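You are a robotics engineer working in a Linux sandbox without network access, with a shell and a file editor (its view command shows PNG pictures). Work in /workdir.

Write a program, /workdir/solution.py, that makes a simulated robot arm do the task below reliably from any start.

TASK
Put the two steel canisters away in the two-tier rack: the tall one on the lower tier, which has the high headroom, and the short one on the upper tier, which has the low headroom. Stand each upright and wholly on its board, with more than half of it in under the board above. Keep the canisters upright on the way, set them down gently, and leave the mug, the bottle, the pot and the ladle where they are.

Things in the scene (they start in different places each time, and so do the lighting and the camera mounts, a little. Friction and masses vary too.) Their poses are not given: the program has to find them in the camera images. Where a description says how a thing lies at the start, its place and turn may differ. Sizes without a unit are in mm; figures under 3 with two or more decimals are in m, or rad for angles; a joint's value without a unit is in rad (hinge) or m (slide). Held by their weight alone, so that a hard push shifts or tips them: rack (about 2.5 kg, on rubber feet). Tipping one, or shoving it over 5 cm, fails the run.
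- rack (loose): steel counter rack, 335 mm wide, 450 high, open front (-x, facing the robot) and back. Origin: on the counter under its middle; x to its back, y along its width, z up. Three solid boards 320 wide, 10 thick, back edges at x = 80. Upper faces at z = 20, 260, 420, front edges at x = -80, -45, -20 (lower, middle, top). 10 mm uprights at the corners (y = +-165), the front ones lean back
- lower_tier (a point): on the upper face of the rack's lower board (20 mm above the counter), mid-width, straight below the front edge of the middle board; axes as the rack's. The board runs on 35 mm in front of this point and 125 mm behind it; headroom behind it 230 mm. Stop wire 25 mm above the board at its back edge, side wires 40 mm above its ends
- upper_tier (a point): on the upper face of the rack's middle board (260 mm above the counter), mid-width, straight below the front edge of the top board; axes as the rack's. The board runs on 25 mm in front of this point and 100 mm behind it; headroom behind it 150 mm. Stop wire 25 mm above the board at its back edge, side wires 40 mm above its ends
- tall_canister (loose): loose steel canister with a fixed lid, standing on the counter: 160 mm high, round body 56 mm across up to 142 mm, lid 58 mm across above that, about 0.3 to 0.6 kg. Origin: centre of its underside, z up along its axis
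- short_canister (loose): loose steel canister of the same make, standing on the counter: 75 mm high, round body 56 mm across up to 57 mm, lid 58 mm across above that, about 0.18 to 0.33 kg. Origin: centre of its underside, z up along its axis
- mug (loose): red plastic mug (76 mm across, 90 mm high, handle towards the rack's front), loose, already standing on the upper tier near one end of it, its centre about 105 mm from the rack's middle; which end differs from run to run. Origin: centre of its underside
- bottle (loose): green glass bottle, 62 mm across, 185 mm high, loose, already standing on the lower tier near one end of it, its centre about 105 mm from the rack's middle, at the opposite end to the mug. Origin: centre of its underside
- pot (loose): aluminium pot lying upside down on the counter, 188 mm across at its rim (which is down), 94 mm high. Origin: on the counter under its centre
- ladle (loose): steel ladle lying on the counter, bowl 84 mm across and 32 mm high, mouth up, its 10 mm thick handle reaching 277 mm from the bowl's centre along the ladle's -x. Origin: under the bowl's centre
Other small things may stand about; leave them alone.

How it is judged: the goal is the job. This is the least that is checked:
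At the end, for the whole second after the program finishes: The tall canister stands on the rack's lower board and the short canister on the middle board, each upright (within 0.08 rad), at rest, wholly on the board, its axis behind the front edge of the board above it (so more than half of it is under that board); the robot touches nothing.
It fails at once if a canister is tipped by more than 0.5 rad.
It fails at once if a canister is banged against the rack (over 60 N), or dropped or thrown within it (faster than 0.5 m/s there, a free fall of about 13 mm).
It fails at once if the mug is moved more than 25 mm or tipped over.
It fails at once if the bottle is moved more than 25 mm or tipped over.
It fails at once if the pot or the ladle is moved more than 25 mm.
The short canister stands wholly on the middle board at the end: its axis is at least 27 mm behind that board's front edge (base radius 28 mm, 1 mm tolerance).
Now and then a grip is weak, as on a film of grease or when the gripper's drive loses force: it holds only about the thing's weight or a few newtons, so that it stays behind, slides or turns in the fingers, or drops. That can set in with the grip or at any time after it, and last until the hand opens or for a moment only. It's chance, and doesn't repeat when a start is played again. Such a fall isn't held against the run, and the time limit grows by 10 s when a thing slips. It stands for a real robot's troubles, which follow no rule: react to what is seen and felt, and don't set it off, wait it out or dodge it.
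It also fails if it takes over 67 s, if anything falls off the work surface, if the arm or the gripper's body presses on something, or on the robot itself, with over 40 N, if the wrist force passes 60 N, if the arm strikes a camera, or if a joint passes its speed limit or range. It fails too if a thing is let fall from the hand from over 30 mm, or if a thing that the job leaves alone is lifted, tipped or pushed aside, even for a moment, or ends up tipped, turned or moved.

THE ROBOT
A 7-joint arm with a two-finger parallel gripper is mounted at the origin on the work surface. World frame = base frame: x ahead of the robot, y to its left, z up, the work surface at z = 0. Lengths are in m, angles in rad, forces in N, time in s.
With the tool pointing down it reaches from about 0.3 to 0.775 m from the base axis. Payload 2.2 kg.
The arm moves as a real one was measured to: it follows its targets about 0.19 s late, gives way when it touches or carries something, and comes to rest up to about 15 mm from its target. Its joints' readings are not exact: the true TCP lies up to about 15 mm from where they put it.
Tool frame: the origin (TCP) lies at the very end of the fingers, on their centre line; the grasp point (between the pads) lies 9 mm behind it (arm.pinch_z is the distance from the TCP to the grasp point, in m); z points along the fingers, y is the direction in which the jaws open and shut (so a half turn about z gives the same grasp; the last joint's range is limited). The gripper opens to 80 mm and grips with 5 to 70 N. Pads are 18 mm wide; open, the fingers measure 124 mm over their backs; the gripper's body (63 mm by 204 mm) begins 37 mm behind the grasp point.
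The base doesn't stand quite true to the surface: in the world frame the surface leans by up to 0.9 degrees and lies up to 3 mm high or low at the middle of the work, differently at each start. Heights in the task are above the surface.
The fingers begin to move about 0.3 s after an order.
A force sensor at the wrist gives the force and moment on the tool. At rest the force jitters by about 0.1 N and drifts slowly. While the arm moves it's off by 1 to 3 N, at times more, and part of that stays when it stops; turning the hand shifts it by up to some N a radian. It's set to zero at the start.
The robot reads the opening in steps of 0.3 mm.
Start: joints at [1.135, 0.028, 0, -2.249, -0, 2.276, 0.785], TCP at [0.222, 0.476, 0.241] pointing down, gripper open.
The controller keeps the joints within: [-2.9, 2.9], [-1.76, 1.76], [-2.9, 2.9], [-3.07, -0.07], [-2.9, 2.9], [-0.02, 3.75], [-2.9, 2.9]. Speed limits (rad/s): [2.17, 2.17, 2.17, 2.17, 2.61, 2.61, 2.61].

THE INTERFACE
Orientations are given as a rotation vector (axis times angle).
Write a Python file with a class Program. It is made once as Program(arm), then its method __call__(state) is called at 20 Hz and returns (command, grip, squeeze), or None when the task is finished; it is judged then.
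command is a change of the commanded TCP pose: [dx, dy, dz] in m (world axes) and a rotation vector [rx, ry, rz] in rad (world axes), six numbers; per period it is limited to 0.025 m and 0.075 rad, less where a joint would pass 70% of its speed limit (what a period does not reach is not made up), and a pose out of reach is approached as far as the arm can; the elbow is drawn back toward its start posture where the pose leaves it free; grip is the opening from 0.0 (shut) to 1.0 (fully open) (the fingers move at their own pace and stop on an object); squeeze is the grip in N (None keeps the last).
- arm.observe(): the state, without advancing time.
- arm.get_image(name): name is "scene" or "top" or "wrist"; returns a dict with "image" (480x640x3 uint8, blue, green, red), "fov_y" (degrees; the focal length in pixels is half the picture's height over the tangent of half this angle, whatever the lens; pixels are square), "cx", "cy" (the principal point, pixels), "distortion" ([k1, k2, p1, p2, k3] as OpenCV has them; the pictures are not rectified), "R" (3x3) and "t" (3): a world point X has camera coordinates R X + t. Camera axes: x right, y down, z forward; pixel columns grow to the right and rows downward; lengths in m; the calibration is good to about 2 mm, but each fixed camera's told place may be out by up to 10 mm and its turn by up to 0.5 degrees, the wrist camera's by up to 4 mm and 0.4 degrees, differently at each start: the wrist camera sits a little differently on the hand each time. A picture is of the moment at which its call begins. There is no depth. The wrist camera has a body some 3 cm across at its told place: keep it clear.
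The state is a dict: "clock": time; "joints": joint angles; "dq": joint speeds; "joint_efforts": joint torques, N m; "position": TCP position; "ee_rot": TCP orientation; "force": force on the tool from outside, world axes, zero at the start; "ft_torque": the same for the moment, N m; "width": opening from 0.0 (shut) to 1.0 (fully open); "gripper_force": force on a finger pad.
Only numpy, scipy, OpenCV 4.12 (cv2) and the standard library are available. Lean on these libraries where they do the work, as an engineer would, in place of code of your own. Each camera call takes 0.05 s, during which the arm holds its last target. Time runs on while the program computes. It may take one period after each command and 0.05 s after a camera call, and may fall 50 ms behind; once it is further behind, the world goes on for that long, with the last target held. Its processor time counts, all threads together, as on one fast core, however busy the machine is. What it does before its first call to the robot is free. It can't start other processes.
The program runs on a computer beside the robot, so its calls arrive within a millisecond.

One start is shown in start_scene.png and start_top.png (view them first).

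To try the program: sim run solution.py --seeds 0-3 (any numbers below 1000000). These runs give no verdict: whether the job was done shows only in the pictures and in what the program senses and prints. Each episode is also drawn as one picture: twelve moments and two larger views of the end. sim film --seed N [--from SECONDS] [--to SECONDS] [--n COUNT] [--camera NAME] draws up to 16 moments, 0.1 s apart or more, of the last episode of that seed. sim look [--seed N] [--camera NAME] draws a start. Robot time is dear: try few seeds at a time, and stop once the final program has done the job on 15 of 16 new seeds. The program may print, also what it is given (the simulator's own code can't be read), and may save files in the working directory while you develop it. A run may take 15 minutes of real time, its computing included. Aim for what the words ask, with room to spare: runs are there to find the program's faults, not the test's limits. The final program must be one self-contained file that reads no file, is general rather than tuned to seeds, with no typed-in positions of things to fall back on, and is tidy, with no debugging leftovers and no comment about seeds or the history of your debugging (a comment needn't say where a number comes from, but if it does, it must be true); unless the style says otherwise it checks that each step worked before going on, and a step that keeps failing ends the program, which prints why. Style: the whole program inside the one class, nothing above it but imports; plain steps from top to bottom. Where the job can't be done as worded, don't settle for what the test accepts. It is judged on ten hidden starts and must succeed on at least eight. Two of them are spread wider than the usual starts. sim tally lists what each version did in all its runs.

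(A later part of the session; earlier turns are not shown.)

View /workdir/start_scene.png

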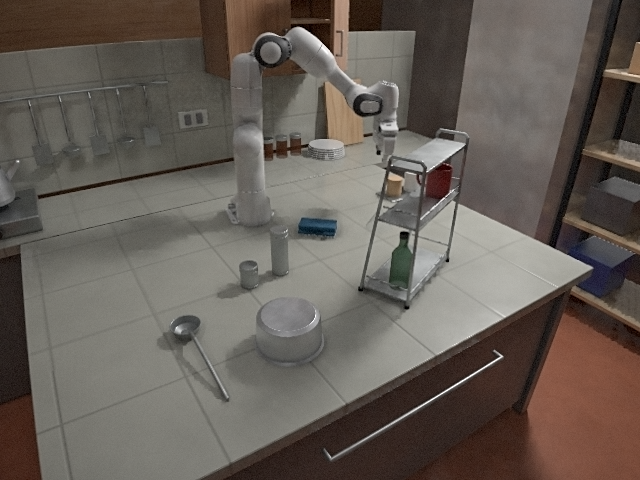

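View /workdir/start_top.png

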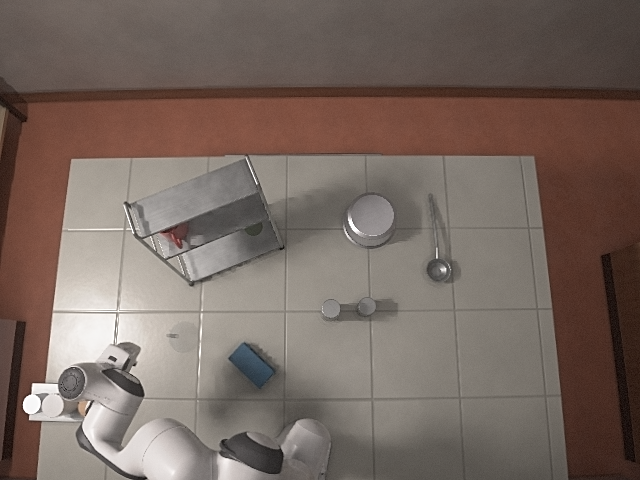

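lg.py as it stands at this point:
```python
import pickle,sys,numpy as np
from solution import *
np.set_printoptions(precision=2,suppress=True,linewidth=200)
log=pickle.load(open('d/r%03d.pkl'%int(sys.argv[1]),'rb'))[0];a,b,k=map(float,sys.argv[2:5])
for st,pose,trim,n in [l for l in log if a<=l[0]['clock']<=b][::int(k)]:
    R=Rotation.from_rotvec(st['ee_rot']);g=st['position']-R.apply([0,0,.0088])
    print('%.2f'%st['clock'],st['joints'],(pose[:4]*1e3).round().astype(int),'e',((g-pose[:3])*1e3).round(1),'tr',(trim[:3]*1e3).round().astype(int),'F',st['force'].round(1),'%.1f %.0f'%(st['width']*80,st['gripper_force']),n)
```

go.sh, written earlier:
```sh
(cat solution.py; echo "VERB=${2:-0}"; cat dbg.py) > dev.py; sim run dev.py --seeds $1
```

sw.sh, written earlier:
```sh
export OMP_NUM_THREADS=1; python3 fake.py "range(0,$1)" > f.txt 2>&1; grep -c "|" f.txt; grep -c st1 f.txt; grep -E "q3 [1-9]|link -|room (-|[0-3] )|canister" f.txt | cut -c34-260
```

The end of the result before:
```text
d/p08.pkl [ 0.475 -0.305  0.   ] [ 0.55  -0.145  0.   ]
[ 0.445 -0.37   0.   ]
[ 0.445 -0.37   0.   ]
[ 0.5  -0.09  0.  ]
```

```bash
cd /workdir && sim run solution.py --seeds 103 | grep -v drawn; sim run solution.py --seeds 300-305 | grep -v -e drawn -e printed
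```

```text
seed 103: ran (37.55 s, 1.25 s of it while the program computed)
  peaks (forces smoothed over 0.04 s; joint_speed as a share of its limit): {'wrist_N': 4.09, 'joint_speed': 0.62}
  printed:
    18.6 s, tall canister: stands 18 mm behind the edge above.
    36.1 s, short canister: stands 19 mm behind the edge above.
    Both canisters are put away.
1 run
seed 300: ran (36.7 s, 1.15 s of it while the program computed)
  peaks (forces smoothed over 0.04 s; joint_speed as a share of its limit): {'wrist_N': 6.22, 'joint_speed': 0.37}
    17.4 s, tall canister: stands 18 mm behind the edge above.
    35.3 s, short canister: stands 18 mm behind the edge above.
    Both canisters are put away.
seed 301: ran (34.66 s, 1.61 s of it while the program computed)
  peaks (forces smoothed over 0.04 s; joint_speed as a share of its limit): {'wrist_N': 5.95, 'joint_speed': 0.69}
    16.2 s, tall canister: stands 16 mm behind the edge above.
    22.0 s, short canister: the arm did not reach its target.
    25.7 s, short canister: the arm did not reach its target.
    29.6 s, short canister: the arm did not reach its target.
    33.4 s, short canister: the arm did not reach its target.
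    Giving up: the short canister failed 4 times.
seed 302: ran (45.75 s, 1.1 s of it while the program computed)
  peaks (forces smoothed over 0.04 s; joint_speed as a share of its limit): {'wrist_N': 6.44, 'joint_speed': 0.68}
    17.2 s, tall canister: stands 18 mm behind the edge above.
    44.3 s, short canister: stands 19 mm behind the edge above.
    Both canisters are put away.
seed 303: ran (41.56 s, 1.21 s of it while the program computed)
  peaks (forces smoothed over 0.04 s; joint_speed as a share of its limit): {'wrist_N': 8.11, 'joint_speed': 0.64}
    7.3 s, tall canister: the grip went weak.
    24.6 s, tall canister: stands 20 mm behind the edge above.
    40.2 s, short canister: stands 20 mm behind the edge above.
    Both canisters are put away.
seed 304: ran (50.21 s, 1.21 s of it while the program computed)
  peaks (forces smoothed over 0.04 s; joint_speed as a share of its limit): {'wrist_N': 4.66, 'joint_speed': 0.71}
    18.8 s, tall canister: stands 20 mm behind the edge above.
    48.8 s, short canister: stands 17 mm behind the edge above.
    Both canisters are put away.
seed 305: ran (35.72 s, 1.07 s of it while the program computed)
  peaks (forces smoothed over 0.04 s; joint_speed as a share of its limit): {'wrist_N': 6.34, 'joint_speed': 0.7}
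    16.9 s, tall canister: stands 18 mm behind the edge above.
    34.3 s, short canister: stands 16 mm behind the edge above.
    Both canisters are put away.
6 run
```

```bash
cd /workdir && bash go.sh 301 0 ""; python3 lg.py 26 16 26 3
```

View /workdir/pics/film_45_301.png

```text
seed 301: ran (34.64 s, 1.39 s of it while the program computed)
  peaks (forces smoothed over 0.04 s; joint_speed as a share of its limit): {'wrist_N': 5.95, 'joint_speed': 0.67}
  printed:
    rack [0.711 0.054 0.   ] 0.37 tall [ 0.565 -0.17 ] short [ 0.43  -0.235] pot [ 0.758 -0.256] vote -0.50
    16.3 s, tall canister: stands 16 mm behind the edge above.
    22.1 s, short canister: the arm did not reach its target.
    25.8 s, short canister: the arm did not reach its target.
    29.5 s, short canister: the arm did not reach its target.
    33.2 s, short canister: the arm did not reach its target.
    Giving up: the short canister failed 4 times.
    log r026 q5min -2.88 q6max 3.75 q4min -2.42 q7min -1.02 |q3| 1.50 vote -2.1
1 run
16.02 [-0.01  0.53 -0.26 -1.88 -1.77  3.57 -0.91] [618  -7 190 293] e [26.5  4.6 -7.4] tr [-1  3  3] F [ 1.  -0.5  0.1] 80.0 0 back_away/wait
16.17 [-0.03  0.48 -0.24 -1.97 -1.74  3.56 -0.98] [618  -7 190 293] e [ 9.7  0.7 -2.2] tr [-3  4  3] F [ 0.7 -0.4  0.7] 80.0 0 back_away/wait
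16.32 [-0.03  0.45 -0.24 -2.01 -1.72  3.54 -1.  ] [618  -7 191 293] e [ 2.7  3.6 -0.7] tr [-4  3  3] F [1.4 0.1 0.4] 80.0 0 fetch/pick/move
16.58 [-0.03  0.44 -0.24 -2.03 -1.71  3.54 -1.02] [611 -10 198 293] e [ 5.5  7.7 -8.5] tr [-3  1  3] F [2.4 0.5 0.6] 80.0 0 fetch/pick/move
16.73 [ 0.01  0.44 -0.29 -2.01 -1.81  3.55 -0.91] [598 -15 213 293] e [ 10.3   6.7 -24.9] tr [-1  1  4] F [ 1.2  1.  -0.9] 80.0 0 fetch/pick/move
16.88 [ 0.13  0.44 -0.42 -1.95 -2.    3.63 -0.68] [587 -20 226 293] e [ 11.    6.2 -26.4] tr [3 2 4] F [ 0.1 -0.4 -0. ] 80.0 0 fetch/pick/move
17.03 [ 0.23  0.44 -0.51 -1.87 -2.2   3.7  -0.44] [580 -23 234 291] e [ 12.2   9.1 -15.8] tr [7 3 1] F [ 0.6 -0.3  1.6] 80.0 0 fetch/pick/move
17.18 [ 0.19  0.44 -0.42 -1.79 -2.44  3.72 -0.2 ] [575 -25 240 283] e [ 14.2  14.3 -15.7] tr [8 0 0] F [1.2 0.4 0.6] 80.0 0 fetch/pick/move
17.33 [ 0.05  0.44 -0.22 -1.74 -2.66  3.73  0.01] [570 -27 245 271] e [ 15.8  18.  -23.7] tr [ 6 -4  3] F [1.7 1.1 0.4] 80.0 0 fetch/pick/move
17.48 [-0.08  0.44 -0.05 -1.73 -2.82  3.73  0.15] [565 -29 250 248] e [ 14.2  14.1 -31.9] tr [ 4 -8  7] F [ 1.4  0.2 -0.3] 80.0 0 fetch/pick/move
17.63 [-0.11  0.43 -0.03 -1.73 -2.86  3.75  0.19] [559 -31 257 194] e [ 12.5   5.4 -37.5] tr [  3 -10  11] F [ 1.6 -0.5  0.9] 80.0 0 fetch/pick/move
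17.78 [-0.07  0.4  -0.08 -1.77 -2.87  3.75  0.22] [556 -33 261  85] e [  3.7   1.5 -43.4] tr [ 5 -9 16] F [ 0.7 -1.1  0.8] 80.0 0 fetch/pick/move
17.93 [ 0.05  0.39 -0.2  -1.81 -2.87  3.75  0.31] [555 -33 262 -78] e [ -8.7   2.4 -46.8] tr [ 9 -8 20] F [ 0.5 -0.3 -0.2] 80.0 0 fetch/pick/move
18.08 [ 0.21  0.38 -0.35 -1.83 -2.87  3.75  0.45] [ 555  -33  262 -220] e [-15.1   6.  -47.5] tr [ 13 -10  24] F [ 1.1 -0.4  0.2] 80.0 0 fetch/pick/move
18.23 [ 0.35  0.39 -0.49 -1.84 -2.87  3.75  0.61] [ 555  -33  262 -365] e [-18.2   8.6 -45.2] tr [ 17 -13  28] F [0.6 0.2 0.2] 80.0 0 fetch/pick/move
18.38 [ 0.45  0.41 -0.58 -1.85 -2.88  3.75  0.75] [ 555  -33  262 -530] e [-20.5   6.1 -46.4] tr [ 22 -16  32] F [ 0.6 -1.1  0.9] 80.0 0 fetch/pick/move
18.53 [ 0.53  0.44 -0.67 -1.86 -2.88  3.75  0.9 ] [ 554  -34  262 -691] e [-24.   -0.4 -52.6] tr [ 26 -17  37] F [ 1.5 -0.7  0.5] 80.0 0 fetch/pick/move
18.68 [ 0.6   0.47 -0.75 -1.87 -2.88  3.75  1.06] [ 547  -44  262 -829] e [-22.8   5.7 -61.6] tr [ 30 -15  41] F [ 1.  -0.4  0.8] 80.0 0 fetch/pick/move
18.83 [ 0.69  0.52 -0.83 -1.88 -2.88  3.75  1.22] [ 532  -64  261 -939] e [-15.1  22.6 -69.7] tr [ 34 -12  45] F [0.6 0.  0.2] 80.0 0 fetch/pick/move
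18.98 [ 0.77  0.56 -0.93 -1.91 -2.88  3.75  1.34] [  510   -92   261 -1024] e [ -2.2  39.5 -72.4] tr [38 -8 49] F [0.9 0.1 0.3] 80.0 0 fetch/pick/move
19.13 [ 0.86  0.6  -1.05 -1.95 -2.88  3.75  1.44] [  485  -121   261 -1105] e [  8.1  48.  -69. ] tr [43 -4 53] F [ 1.4  0.5 -0.5] 80.0 0 fetch/pick/move
19.28 [ 0.94  0.64 -1.17 -2.   -2.88  3.74  1.5 ] [  459  -149   260 -1184] e [ 16.1  51.2 -63.8] tr [47  1 58] F [0.5 0.3 0.1] 80.0 0 fetch/pick/move
19.43 [ 1.02  0.69 -1.28 -2.08 -2.88  3.7   1.56] [  436  -171   251 -1249] e [ 18.4  48.7 -50.9] tr [51  3 62] F [ 0.5 -0.2  0.2] 80.0 0 fetch/pick/move
19.58 [ 1.08  0.73 -1.35 -2.15 -2.88  3.65  1.62] [  422  -184   224 -1288] e [ 12.   39.6 -24.7] tr [55  4 66] F [ 0.1 -0.7  1.3] 80.0 0 fetch/pick/move
19.73 [ 1.09  0.78 -1.37 -2.21 -2.87  3.59  1.67] [  417  -189   181 -1300] e [ 1.8 27.4  7.1] tr [59  2 70] F [ 0.2 -0.9  0.6] 80.0 0 fetch/pick/move
19.88 [ 1.06  0.83 -1.33 -2.24 -2.81  3.53  1.68] [  417  -189   143 -1300] e [-3.9 19.1 20. ] tr [64 -3 74] F [-0.8 -0.5  1.7] 80.0 0 fetch/pick/move
20.03 [ 1.    0.89 -1.26 -2.24 -2.72  3.47  1.68] [  417  -189   122 -1300] e [-4.1 14.   3.7] tr [66 -7 79] F [ 0.3 -0.1  0.2] 80.0 0 fetch/pick/move
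20.18 [ 0.95  0.95 -1.21 -2.23 -2.61  3.44  1.63] [  417  -189   118 -1300] e [ -7.1   6.8 -21.7] tr [ 68 -10  80] F [ 0.1  0.  -1.4] 80.0 0 fetch/pick/settle/wait
20.33 [ 0.91  0.98 -1.19 -2.23 -2.53  3.43  1.55] [  417  -189   118 -1300] e [ -6.5  -0.5 -33.6] tr [ 71 -11  80] F [-0.2 -1.1  0.3] 80.0 0 fetch/pick/settle
20.48 [ 0.89  0.98 -1.2  -2.22 -2.46  3.42  1.47] [  417  -189   118 -1300] e [ -2.3  -2.4 -37.1] tr [ 73 -10  80] F [ 0.1 -0.9  0.3] 80.0 0 fetch/pick/settle
20.63 [ 0.89  0.98 -1.21 -2.23 -2.39  3.42  1.39] [  417  -189   118 -1300] e [  3.3  -1.1 -38. ] tr [ 72 -10  80] F [ 0.6 -0.7  0.7] 80.0 0 fetch/pick/settle
20.78 [ 0.89  0.97 -1.22 -2.24 -2.32  3.42  1.31] [  417  -189   118 -1300] e [  5.    0.1 -38.5] tr [ 70 -10  80] F [ 0.5 -0.5  0.3] 80.0 0 fetch/pick/settle
20.93 [ 0.89  0.96 -1.23 -2.26 -2.25  3.42  1.22] [  417  -189   118 -1300] e [  2.9  -0.7 -38.7] tr [69 -9 80] F [ 0.3 -0.8  0.2] 80.0 0 fetch/pick/settle
21.08 [ 0.89  0.96 -1.24 -2.28 -2.18  3.42  1.14] [  417  -189   118 -1300] e [  0.8  -1.8 -38.8] tr [68 -9 80] F [-0.1 -0.7  0.1] 80.0 0 fetch/pick/settle
21.23 [ 0.89  0.96 -1.26 -2.31 -2.1   3.42  1.06] [  417  -189   118 -1300] e [  0.4  -2.2 -38.9] tr [68 -8 80] F [ 0.3 -0.7  0.6] 80.0 0 fetch/pick/settle
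21.38 [ 0.9   0.96 -1.27 -2.33 -2.03  3.42  0.98] [  417  -189   118 -1300] e [  0.9  -0.7 -38.6] tr [68 -7 80] F [ 0.7 -0.5  0.4] 80.0 0 fetch/pick/settle
21.53 [ 0.92  0.96 -1.29 -2.35 -1.96  3.42  0.91] [  417  -189   118 -1300] e [  1.    1.4 -37.7] tr [67 -8 80] F [ 0.4 -0.3  0.4] 80.0 0 fetch/pick/settle
21.68 [ 0.93  0.96 -1.3  -2.37 -1.91  3.42  0.86] [  417  -189   118 -1300] e [  0.4   0.9 -36.6] tr [67 -8 80] F [ 0.3 -0.7  0. ] 80.0 0 fetch/pick/settle
21.83 [ 0.94  0.99 -1.31 -2.38 -1.87  3.44  0.83] [  417  -189   118 -1300] e [ -0.8   0.3 -36.3] tr [67 -8 80] F [-0.  -0.9  0.5] 80.0 0 fetch/pick/settle
21.98 [ 0.95  1.01 -1.32 -2.38 -1.86  3.46  0.82] [  417  -189   118 -1300] e [ -1.6  -0.2 -36.4] tr [68 -8 80] F [ 0.3 -0.6  0.4] 80.0 0 fetch/pick/settle
22.13 [ 0.95  1.03 -1.33 -2.38 -1.84  3.47  0.82] [  415  -188    83 -1300] e [ 0.4 -1.4 -1.8] tr [68 -8 80] F [ 0.4 -1.1  0.2] 80.0 0 recover/back_away/move
22.28 [ 0.95  1.04 -1.32 -2.38 -1.82  3.47  0.81] [  411  -176    98 -1300] e [  4.9 -12.4 -19.1] tr [68 -8 80] F [ 0.6 -0.9  3.1] 80.0 0 recover/back_away/move
22.43 [ 0.94  1.04 -1.29 -2.39 -1.76  3.45  0.76] [  408  -163   114 -1300] e [  6.3 -19.6 -49.5] tr [67 -9 80] F [ 1.1 -0.9 -0.7] 80.0 0 recover/back_away/move
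22.58 [ 0.99  1.06 -1.33 -2.41 -1.76  3.51  0.77] [  404  -150   130 -1300] e [  5.4 -23.3 -58.4] tr [ 68 -11  80] F [ 0.3 -0.6 -0.4] 80.0 0 recover/back_away/move
22.73 [ 1.05  1.1  -1.39 -2.42 -1.81  3.57  0.83] [  402  -143   139 -1300] e [  6.6 -20.4 -51.1] tr [ 68 -12  80] F [ 0.5 -0.8  0.5] 80.0 0 recover/back_away/move
22.88 [ 1.12  1.13 -1.44 -2.42 -1.86  3.62  0.91] [  402  -143   139 -1300] e [  5.4  -8.3 -36.8] tr [ 68 -12  80] F [ 0.5 -0.1  1.3] 80.0 0 recover/back_away/wait
23.03 [ 1.16  1.16 -1.45 -2.42 -1.88  3.63  0.96] [  402  -143   139 -1300] e [  4.5  -2.3 -32.2] tr [ 66 -12  80] F [0.3 0.1 0.4] 80.0 0 recover/back_away/wait
23.42 [ 1.16  1.18 -1.45 -2.42 -1.91  3.64  0.99] [  406  -153   135 -1299] e [ -4.6   6.9 -28.7] tr [ 66 -11  80] F [ 0.3 -1.1  0.4] 80.0 0 fetch/pick/move
23.57 [ 1.16  1.18 -1.45 -2.42 -1.91  3.64  0.99] [  413  -168   130 -1297] e [-11.3  20.1 -23.2] tr [ 66 -11  80] F [ 0.2  0.4 -0.3] 80.0 0 fetch/pick/move
23.72 [ 1.12  1.18 -1.45 -2.41 -1.9   3.63  0.97] [  419  -183   125 -1296] e [-16.4  24.2 -18.6] tr [67 -8 80] F [ 0.4 -1.1  0.9] 80.0 0 fetch/pick/move
23.87 [ 1.06  1.16 -1.42 -2.38 -1.89  3.6   0.93] [  421  -188   123 -1295] e [-12.9  13.8 -22.4] tr [69 -5 80] F [ 0.4 -0.6 -0.5] 80.0 0 fetch/pick/settle/wait
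24.02 [ 1.    1.13 -1.4  -2.36 -1.87  3.58  0.88] [  421  -188   123 -1295] e [ -7.2   3.3 -28. ] tr [71 -2 80] F [ 0.8 -1.6  0. ] 80.0 0 fetch/pick/settle
24.17 [ 0.98  1.1  -1.39 -2.36 -1.86  3.57  0.86] [  421  -188   123 -1295] e [ -3.2   1.7 -28.4] tr [72 -2 80] F [ 0.2 -1.2  0.5] 80.0 0 fetch/pick/settle
24.32 [ 0.98  1.07 -1.38 -2.36 -1.85  3.55  0.84] [  421  -188   123 -1295] e [  1.1   3.5 -27.3] tr [73 -4 80] F [ 0.6 -0.5  0.8] 80.0 0 fetch/pick/settle
24.47 [ 0.98  1.07 -1.38 -2.36 -1.85  3.55  0.83] [  421  -188   123 -1295] e [  2.5   4.1 -26.9] tr [72 -5 80] F [ 0.3 -0.6  0.1] 80.0 0 fetch/pick/settle
24.62 [ 0.98  1.07 -1.38 -2.36 -1.85  3.55  0.83] [  421  -188   123 -1295] e [  2.3   3.6 -27. ] tr [71 -7 80] F [ 0.1 -0.7  0.4] 80.0 0 fetch/pick/settle
24.77 [ 0.98  1.07 -1.38 -2.36 -1.85  3.55  0.83] [  421  -188   123 -1295] e [  1.8   2.5 -27. ] tr [70 -8 80] F [ 0.3 -0.6  0.8] 80.0 0 fetch/pick/settle
24.92 [ 0.97  1.07 -1.38 -2.36 -1.85  3.55  0.82] [  421  -188   123 -1295] e [  1.    1.7 -27.2] tr [69 -9 80] F [ 0.3 -0.6  0.2] 80.0 0 fetch/pick/settle
25.07 [ 0.97  1.07 -1.38 -2.36 -1.84  3.55  0.82] [  421  -188   123 -1295] e [  0.6   1.5 -27.3] tr [ 69 -10  80] F [ 0.1 -0.6  0.5] 80.0 0 fetch/pick/settle
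25.22 [ 0.97  1.07 -1.38 -2.36 -1.84  3.55  0.82] [  421  -188   123 -1295] e [  0.5   1.4 -27.4] tr [ 69 -10  80] F [ 0.5 -0.4  0.4] 80.0 0 fetch/pick/settle
25.37 [ 0.97  1.07 -1.38 -2.36 -1.84  3.55  0.82] [  421  -188   123 -1295] e [  0.4   1.2 -27.4] tr [ 69 -11  80] F [ 0.4 -0.8  0.2] 80.0 0 fetch/pick/settle
25.52 [ 0.97  1.07 -1.38 -2.36 -1.84  3.55  0.82] [  421  -188   123 -1295] e [  0.1   0.7 -27.6] tr [ 68 -11  80] F [ 0.7 -0.5  0.3] 80.0 0 fetch/pick/settle
25.67 [ 0.97  1.08 -1.38 -2.36 -1.84  3.55  0.82] [  421  -188   123 -1295] e [ -0.2   0.1 -27.9] tr [ 68 -11  80] F [ 0.2 -0.4  0.2] 80.0 0 fetch/pick/settle
25.82 [ 0.97  1.08 -1.38 -2.36 -1.84  3.55  0.82] [  420  -187    96 -1295] e [ 0.4 -1.4 -1.8] tr [ 68 -11  80] F [ 0.2 -0.6  0.3] 80.0 0 recover/back_away/move
25.97 [ 0.97  1.08 -1.37 -2.36 -1.82  3.53  0.81] [  417  -175   111 -1295] e [  5.1 -14.1 -19.3] tr [ 68 -10  80] F [ 1.2 -1.9  1.8] 80.0 0 recover/back_away/move
```

```text
The path /workdir/pics/film_45_301.png does not exist. Please provide a valid path.
```

```bash
cd /workdir && cat fake.py sw.sh; ls *.py; python3 lg.py 26 8 16.2 4 | cut -c1-90,150-
```

```text
# kinematic-only harness: emulated controller, perception replaced by the truth
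import sys,io,contextlib
from t5 import *
from solution import *
from collections import deque
from multiprocessing import Pool
def scene(seed,wide):
    g=np.random.default_rng(seed);w=1.5 if wide else 1
    U=lambda c,h:c+g.uniform(-h,h)*w
    while 1:
        rk=np.array([U(.655,.06),U(.2,.115),0]);yaw=U(.26,.16);pot=np.array([U(.70,.03),U(-.18,.03),0])
        c=[np.array([U(.475,.125),U(-.17,.21),0]) for i in range(2)];R=Ro.from_euler('z',yaw)
        ok=np.linalg.norm(c[0]-c[1])>.085 and .58<np.linalg.norm(rk)<.77 and all(.37<np.linalg.norm(p)<.68 for p in c)
        for p in c:
            x,y,_=R.inv().apply(p-rk);ok&=np.linalg.norm(p-pot)>.14 and not(x>-.13 and abs(y)<.21)
        if ok: return rk,R,pot,c,g.choice([-1,1])
BODY=Program.grid([-.0315,.0315],np.linspace(-.102,.102,9),np.linspace(-.037,-.11,20))
class Arm: pinch_z=.0088
class F(Program):
    def calibrate_wrist_camera(s): pass
    def survey(s):
        o,t,s.pot,c,s.mug_vote=s.sc;s.rack=s.rack_from_top=SimpleNamespace(origin=o,turn=t)
        for can,p in zip((s.tall,s.short),c): can.place=can.seen=p.copy();can.true=p.copy()
        s.top_view=SimpleNamespace(edges=np.zeros((480,640,2),np.float32),eye=np.array([0,0,-1.]),matrix=np.eye(3))
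    def locate(s,can,guess,reach,view=None,least=0): s.extra+=.15;return can.true.copy()
    def look(s,n): s.extra+=.07
    def measure_hold(s,*a,**k): s.extra+=.12;return 0
    def locate_rack(s,*a): s.extra+=.4
    def fit_rack(s,*a): s.extra+=.1
def episode(a):
    seed,wide=a;p=F(Arm());p.sc=scene(seed,wide);p.extra=1.
    qc=Q0.copy();hist=deque([qc]*3,maxlen=3);q=qc.copy();w=1;gr=deque([1]*6,maxlen=6);held=None;Fz=0
    T,_=fk(qc);pc,Rc=T[:3,3].copy(),T[:3,:3].copy();link=1;emax=1;tilt=0;Q=[];spn='';sp=0;room=(1,'');err=0;out=io.StringIO();staged=0
    for i in range(1800):
        T,Fr=fk(q);st=dict(clock=i*.05+p.extra,joints=q,dq=(Q[-1]-Q[-2])*20 if len(Q)>1 else 0*q,position=T[:3,3],ee_rot=Ro.from_matrix(T[:3,:3]).as_rotvec(),width=w,force=np.array([0,0,Fz]),gripper_force=55.*(w<.73))
        with contextlib.redirect_stdout(out): r=p(st)
        if r is None: break
        g=p.steps;names=[]
        while g is not None and g.gi_frame is not None: names.append(g.gi_code.co_name);g=g.gi_yieldfrom
        staged|='move_to_open_ground' in names
        c,grip,_=r;gr.append(grip);w=min(1,w+.06) if gr[0]>.9 else max(.725,w-.06)
        pc=pc+c[:3];Rc=Ro.from_rotvec(c[3:]).as_matrix()@Rc
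        qn,e=step(qc,pc,Rc,.06);s=(np.abs(qn-qc)*20/VM).max();spn='/'.join(names[2:5])+' %.1f'%st['clock'] if s>sp else spn;sp=max(sp,s)
        qc=qc+(qn-qc)*min(1,.7/max(s,1e-9));Tc,_=fk(qc);err+=np.linalg.norm(Tc[:3,3]-pc);pc,Rc=Tc[:3,3].copy(),Tc[:3,:3].copy()
        hist.append(qc);q=q+.45*(hist[0]-q);Q.append(q);Fz=0
        hc=p.held and min(p.on_counter,key=lambda o:np.linalg.norm(o.true-p.held_frame().origin))
        if p.held:
            hc.true=p.held_frame().origin;x,y,z=p.into(p.rack,hc.true)
            Fz=max(0,((hc.board if x>-.08 and abs(y)<.16 else 0)-z)*1500)
        hand=p.out_of(p.tool(),p.hand_points);n='/'.join(names[2:4])
        gaps=[np.maximum(np.linalg.norm(hand[:,:2]-o.true[:2],axis=1)-.029,hand[:,2]-o.height).min() for o in p.on_counter if np.linalg.norm(p.into(p.tool(),o.true+[0,0,o.height]))>.085]
        gaps.append(np.maximum(np.linalg.norm(hand[:,:2]-p.pot[:2],axis=1)-.09,hand[:,2]-.094).min())
        x,y,z=p.into(p.rack,hand).T
        if not ({'insert','back_away'}&set(names) or (p.held and p.into(p.rack,hc.true)[0]>-.13) or 'room'==n): gaps.append(np.max([0.15*z-0.085-x,np.abs(y)-0.17,z-0.45],axis=0).min())
        if p.held: gaps+=[max(np.linalg.norm((o.true-hc.true)[:2])-.058,hc.true[2]-o.height) for o in p.on_counter if o is not hc]
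        L=np.vstack([np.linspace(Fr[2][:3,3],Fr[3][:3,3],2),np.linspace(Fr[3][:3,3],Fr[4][:3,3],6),Fr[6][:3,3]]);x,y,z=p.into(p.rack,L).T
        dv=np.maximum(0,[np.where(z<.26,.15*z-.085,-.045)-x,np.abs(y)-.17,z-.45]);link=min(link,np.linalg.norm(dv,axis=0).min()-.06,z.min()-.06)
        x,y,z=p.into(p.rack,p.out_of(p.tool(),BODY)).T
        for zz,xf in p.BOARDS: emax=min(emax,np.linalg.norm(np.maximum(0,[xf-x,np.abs(y)-.16,np.abs(z-zz+.005)-.005]),axis=0).min())
        emax=min(emax,np.hypot(x-(.15*z-.083),np.abs(y)-.165).min()-.005)
        if p.held: tilt=max(tilt,np.arccos(min(1,p.held_frame().turn.as_matrix()[2,2])))
        if len(sys.argv)>2 and i%6==0: print('%.1f'%st['clock'],q,p.pose,names[2:5])
        room=min(room,(min(gaps),n))
    Q=np.array(Q or [Q0]);rk,R,pot,c,_=p.sc
    return spn.ljust(32)+' link %.0f body %.0f tilt %.2f'%(link*1e3,emax*1e3,tilt)+' | %d t%.0f st%d sp%.2f lost%.0f m%.2f q3 %.1f room %.0f %s dl%.2f r%.2f %s %s %s'%(seed,st['clock'],staged,sp,err*1e3,np.minimum(Q-LO,HI-Q).min(),abs(Q[:,2]).max(),room[0]*1e3,room[1],R.as_rotvec()[2]-np.arctan2(rk[1],rk[0]),np.linalg.norm(rk),c[0][:2],c[1][:2],'' if 'Both' in out.getvalue() and out.getvalue().count('canister:')==2 else out.getvalue().replace('\n',' ')[:260])
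if __name__=='__main__':
    for r in Pool(4).map(episode,[(i,i>=100) for i in eval(sys.argv[1])]): print(r)
export OMP_NUM_THREADS=1; python3 fake.py "range(0,$1)" > f.txt 2>&1; grep -c "|" f.txt; grep -c st1 f.txt; grep -E "q3 [1-9]|link -|room (-|[0-3] )|canister" f.txt | cut -c34-260
dbg.py
dev.py
ed.py
exp1.py
fake.py
ft.py
kin.py
lg.py
off.py
ov.py
per.py
ph.py
probe.py
solution.py
t1.py
t2.py
t3.py
t4.py
t5.py
t6.py
t7.py
t8.py
t9.py
v14.py
8.01 [ 0.04  0.32 -0.31 -2.21 -1.28  2.72 -0.35] [  569  -172   178 -1092] e [  4.9  -0.1 ck/move
8.21 [ 0.03  0.3  -0.3  -2.21 -1.25  2.7  -0.38] [  569  -172   209 -1092] e [  4.2  -0.8 ck/move
8.41 [ 0.03  0.25 -0.28 -2.22 -1.19  2.66 -0.46] [  568  -160   245 -1074] e [  5.9 -12.  ck/move
8.61 [ 0.03  0.17 -0.26 -2.24 -1.13  2.62 -0.54] [  565  -129   260 -1023] e [  8.6 -35.9 ck/move
8.81 [ 0.03  0.09 -0.21 -2.28 -1.11  2.6  -0.58] [ 559  -84  260 -948] e [  8.2 -54.9 -11.k/move
9.01 [ 0.04  0.05 -0.16 -2.33 -1.11  2.58 -0.58] [ 551  -42  260 -867] e [  8.7 -59.   -8.k/move
9.21 [ 0.07  0.01 -0.11 -2.36 -1.11  2.57 -0.58] [ 549  -15  256 -749] e [  5.  -45.5  -1.k/move
9.41 [ 0.08 -0.02 -0.09 -2.39 -1.12  2.59 -0.62] [ 555   -5  248 -589] e [ -7.  -27.9   8.k/move
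9.61 [ 0.07 -0.02 -0.09 -2.41 -1.21  2.71 -0.65] [ 565   -2  240 -415] e [-15.2 -14.8  14.k/move
9.81 [ 0.04  0.   -0.1  -2.42 -1.31  2.85 -0.69] [ 575    2  231 -242] e [-21.7 -10.6  17.ove
10.01 [ 0.01  0.05 -0.11 -2.39 -1.43  2.99 -0.73] [ 583    5  224 -101] e [-23.9  -8.2  14move
10.21 [-0.02  0.12 -0.12 -2.33 -1.55  3.11 -0.75] [586   6 221 -36] e [-14.   -6.4   8.9] 
10.41 [-0.04  0.18 -0.12 -2.26 -1.64  3.18 -0.75] [586   6 221 -32] e [-3.4 -4.9  2. ] tr wait
10.61 [-0.07  0.21 -0.1  -2.23 -1.71  3.21 -0.72] [586   6 221 -32] e [ 0.5 -3.6 -1.7] tr 
10.99 [-0.13  0.21 -0.04 -2.21 -1.76  3.23 -0.69] [594   6 216   9] e [-6.5  0.1  5.1] tr 
11.19 [-0.17  0.23  0.   -2.19 -1.78  3.24 -0.69] [605   5 209  64] e [-13.9   1.8   9.7] 
11.39 [-0.24  0.28  0.06 -2.16 -1.79  3.26 -0.74] [615   4 203 119] e [-15.7   1.    9.8] 
11.59 [-0.25  0.32  0.06 -2.12 -1.74  3.31 -0.85] [625   4 196 174] e [-17.6  -1.6   9. ] 
11.79 [-0.16  0.37 -0.07 -2.07 -1.74  3.39 -0.88] [636   3 190 229] e [-19.   -4.    9.6] 
11.99 [-0.06  0.43 -0.16 -2.   -1.74  3.45 -0.88] [646   2 183 285] e [-15.7   1.9  11.7] 
12.19 [-0.02  0.49 -0.22 -1.92 -1.77  3.51 -0.88] [649   2 182 300] e [-7.5  4.8  7. ] tr wait
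12.39 [-0.    0.53 -0.25 -1.87 -1.79  3.55 -0.88] [649   2 182 300] e [-1.4 -0.4 -0. ] tr 
12.72 [ 0.    0.55 -0.26 -1.85 -1.8   3.57 -0.88] [656   5 176 299] e [-5.5 -3.5  4.5] tr 
12.92 [ 0.01  0.56 -0.27 -1.84 -1.81  3.57 -0.86] [665   9 170 297] e [-11.4  -4.8   9.3] 
13.12 [ 0.03  0.59 -0.28 -1.8  -1.82  3.57 -0.83] [676  14 170 295] e [-15.5  -5.9   3.7] 
13.32 [ 0.06  0.62 -0.31 -1.74 -1.84  3.59 -0.77] [686  19 170 294] e [-17.   -7.3   1.2] 
13.52 [ 0.1   0.66 -0.34 -1.68 -1.87  3.6  -0.7 ] [688  19 170 293] e [-7.5 -3.7  1.6] tr 
13.72 [ 0.12  0.68 -0.36 -1.64 -1.89  3.61 -0.67] [688  19 169 293] e [-1.7  0.4  0.7] tr 
13.97 [ 0.12  0.7  -0.37 -1.63 -1.9   3.62 -0.65] [688  19 165 293] e [-0.  -0.6  2.7] tr 
14.17 [ 0.12  0.7  -0.37 -1.63 -1.9   3.62 -0.65] [688  19 162 293] e [-0.2 -0.9  4.7] tr 
14.37 [ 0.12  0.7  -0.37 -1.63 -1.9   3.62 -0.65] [688  19 158 293] e [-0.5 -0.8  6.6] tr 
14.57 [ 0.12  0.7  -0.36 -1.63 -1.9   3.62 -0.65] [688  19 155 293] e [-0.6  0.2 10. ] tr 
14.82 [ 0.1   0.7  -0.34 -1.63 -1.89  3.62 -0.66] [688  20 163 293] e [ 1.1 -0.1  0.8] tr it
15.02 [ 0.1   0.7  -0.34 -1.63 -1.89  3.62 -0.66] [688  20 163 293] e [ 1.1 -0.   0.9] tr /wait
15.22 [ 0.11  0.7  -0.35 -1.62 -1.89  3.62 -0.66] [688  20 163 293] e [1.7 1.2 1.9] tr [4 
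15.42 [ 0.11  0.7  -0.35 -1.62 -1.89  3.62 -0.66] [675  16 168 293] e [14.   6.9 -2.4] tr 
15.62 [ 0.11  0.69 -0.35 -1.65 -1.89  3.61 -0.67] [651   6 177 293] e [ 34.9  13.5 -11.3] 
15.82 [ 0.06  0.62 -0.3  -1.75 -1.84  3.58 -0.77] [626  -4 187 293] e [ 42.8  13.2 -14.2] 
16.02 [-0.01  0.53 -0.26 -1.88 -1.77  3.57 -0.91] [618  -7 190 293] e [26.5  4.6 -7.4] tr
```

```bash
cd /workdir && cat kin.py; ls __pycache__; cat t9.py | head -30; grep -l "def step" -r /tmp/bash_jobs* 2>/dev/null | head
```

```text
import numpy as np
from scipy.spatial.transform import Rotation as Ro
DH=[(0,.333,0),(0,0,-np.pi/2),(0,.316,np.pi/2),(.0825,0,np.pi/2),(-.0825,.384,-np.pi/2),(0,0,np.pi/2),(.088,0,np.pi/2)]
Q0=np.array([1.135,.028,0,-2.249,0,2.276,.785])
LO=np.array([-2.9,-1.76,-2.9,-3.07,-2.9,-.02,-2.9]);HI=np.array([2.9,1.76,2.9,-.07,2.9,3.75,2.9])
def fk(q,L=.107+.1122):
    T=np.eye(4);F=[]
    for (a,d,al),t in zip(DH,q):
        ca,sa,c,s=np.cos(al),np.sin(al),np.cos(t),np.sin(t)
        T=T@np.array([[c,-s,0,a],[s*ca,c*ca,-sa,-sa*d],[s*sa,c*sa,ca,ca*d],[0,0,0,1]]);F.append(T)
    E=np.eye(4);E[:3,:3]=Ro.from_euler('z',-np.pi/4).as_matrix();E[2,3]=L
    return T@E,F
def jac(T,F):
    return np.array([np.r_[np.cross(f[:3,2],T[:3,3]-f[:3,3]),f[:3,2]] for f in F]).T
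def ik(p,R,q,qr=Q0,n=150):
    q=q.copy()
    for i in range(n):
        T,F=fk(q);J=jac(T,F)
        e=np.r_[p-T[:3,3],Ro.from_matrix(R@T[:3,:3].T).as_rotvec()]
        P=np.linalg.pinv(J)
        dq=P@e+(np.eye(7)-P@J)@(qr-q)*.1
        q=np.clip(q+dq*min(1,.2/np.abs(dq).max()),LO,HI)
    return q,np.linalg.norm(e)
def ori(yaw,th,flip=True):
    z=np.array([np.cos(yaw)*np.cos(th),np.sin(yaw)*np.cos(th),-np.sin(th)])
    y=np.array([np.sin(yaw),-np.cos(yaw),0])*(-1 if flip else 1)
    return np.c_[np.cross(y,z),y,z]
VM=np.array([2.17]*4+[2.61]*3)
def step(q,p,R,k=.04,lam=1e-4):
    q0=q.copy()
    for i in range(2):
        T,F=fk(q);J=jac(T,F)
        e=np.r_[p-T[:3,3],Ro.from_matrix(R@T[:3,:3].T).as_rotvec()]
        P=J.T@np.linalg.inv(J@J.T+lam*np.eye(6))
        q=q+P@e+((np.eye(7)-P@J)[:,2]*(-q[2]*k) if i==0 else 0)
    return q
import pickle,glob,numpy as np
from scipy.spatial.transform import Rotation as Ro
from scipy.optimize import differential_evolution as de
S=[]
for fn in sorted(glob.glob('d/r*.pkl')):
    log=pickle.load(open(fn,'rb'))[0]
    w=[(round(l[0]['clock'],2),round(l[0]['gripper_force'])) for l in log if 50<l[0]['width']*80<57.5 and l[0]['gripper_force']<50 and 'jaws' not in l[3]]
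    if w: print(fn,w)
    if int(fn[3:6])<11: continue
    idx=[i for i in range(1,len(log)) if log[i][3].endswith('take/set_jaws/wait') and not log[i-1][3].endswith('take/set_jaws/wait')]
    for i in idx:
        L=log[i-50:i+10];t=np.array([l[0]['clock'] for l in L]);tr=np.array([l[2][2] for l in log[i-51:i+10]])
        c=np.array([l[1][2] for l in L])+tr[1:]+4*np.diff(tr)
        z=np.array([l[0]['position'][2]-.0088*Ro.from_rotvec(l[0]['ee_rot']).as_matrix()[2,2] for l in L])
        T=t[0]+np.arange(300)*.01;S.append((c[np.searchsorted(t,T+1e-6)-1],np.interp(T,t,z)))
C,Z=np.array(S).transpose(1,2,0)
def f(p):
    w,b,fr,d,off=p;d=int(d);x=Z[30].copy();v=(Z[32]-Z[28])/.04;E=[]
    for k in range(30,300):
        v=v+.01*(w*w*(C[k-d]+off-x)-w*w*b*v);v=np.sign(v)*np.maximum(abs(v)-.01*w*w*fr,0);x=x+.01*v;E.append(x-Z[k])
    E=np.array(E)[30:];return np.sqrt(np.mean((E-E.mean(0))**2))
r=de(f,[(4,25),(.05,.3),(0,.012),(0,15),(-.005,.005)],maxiter=20,popsize=8,rng=0,polish=False);print(r.x,r.fun,np.std(Z[60:],0).mean())
w,b,fr,d,_=r.x
def sim(kp,ki,kd,lag,sp,fr,w,dist=.025,tr0=0):
    x=v=0;tr=tr0;c=[tr0]*20;X=[];xp=0;dp=0
    ref=lambda t:np.mean([np.clip((t+o)*sp,0,dist) for o in (-.1,-.05,0)])
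    for k in range(60):
        t=k*.05;due=ref(t-lag);e=np.clip(due-x,-.01,.01);tr+=ki*e;u=ref(t)+tr+kp*e+kd*((due-dp)-(x-xp))/.05;xp=x;dp=due
        for j in range(5):
            c.append(u);v+=.01*(w*w*(c[-1-int(d)]-x)-w*w*b*v);v=np.sign(v)*max(abs(v)-.01*w*w*fr,0);x+=.01*v
/tmp/bash_jobs.1000/90b15d79a1a1/stdout
ls: cannot access '__pycache__': No such file or directory
```

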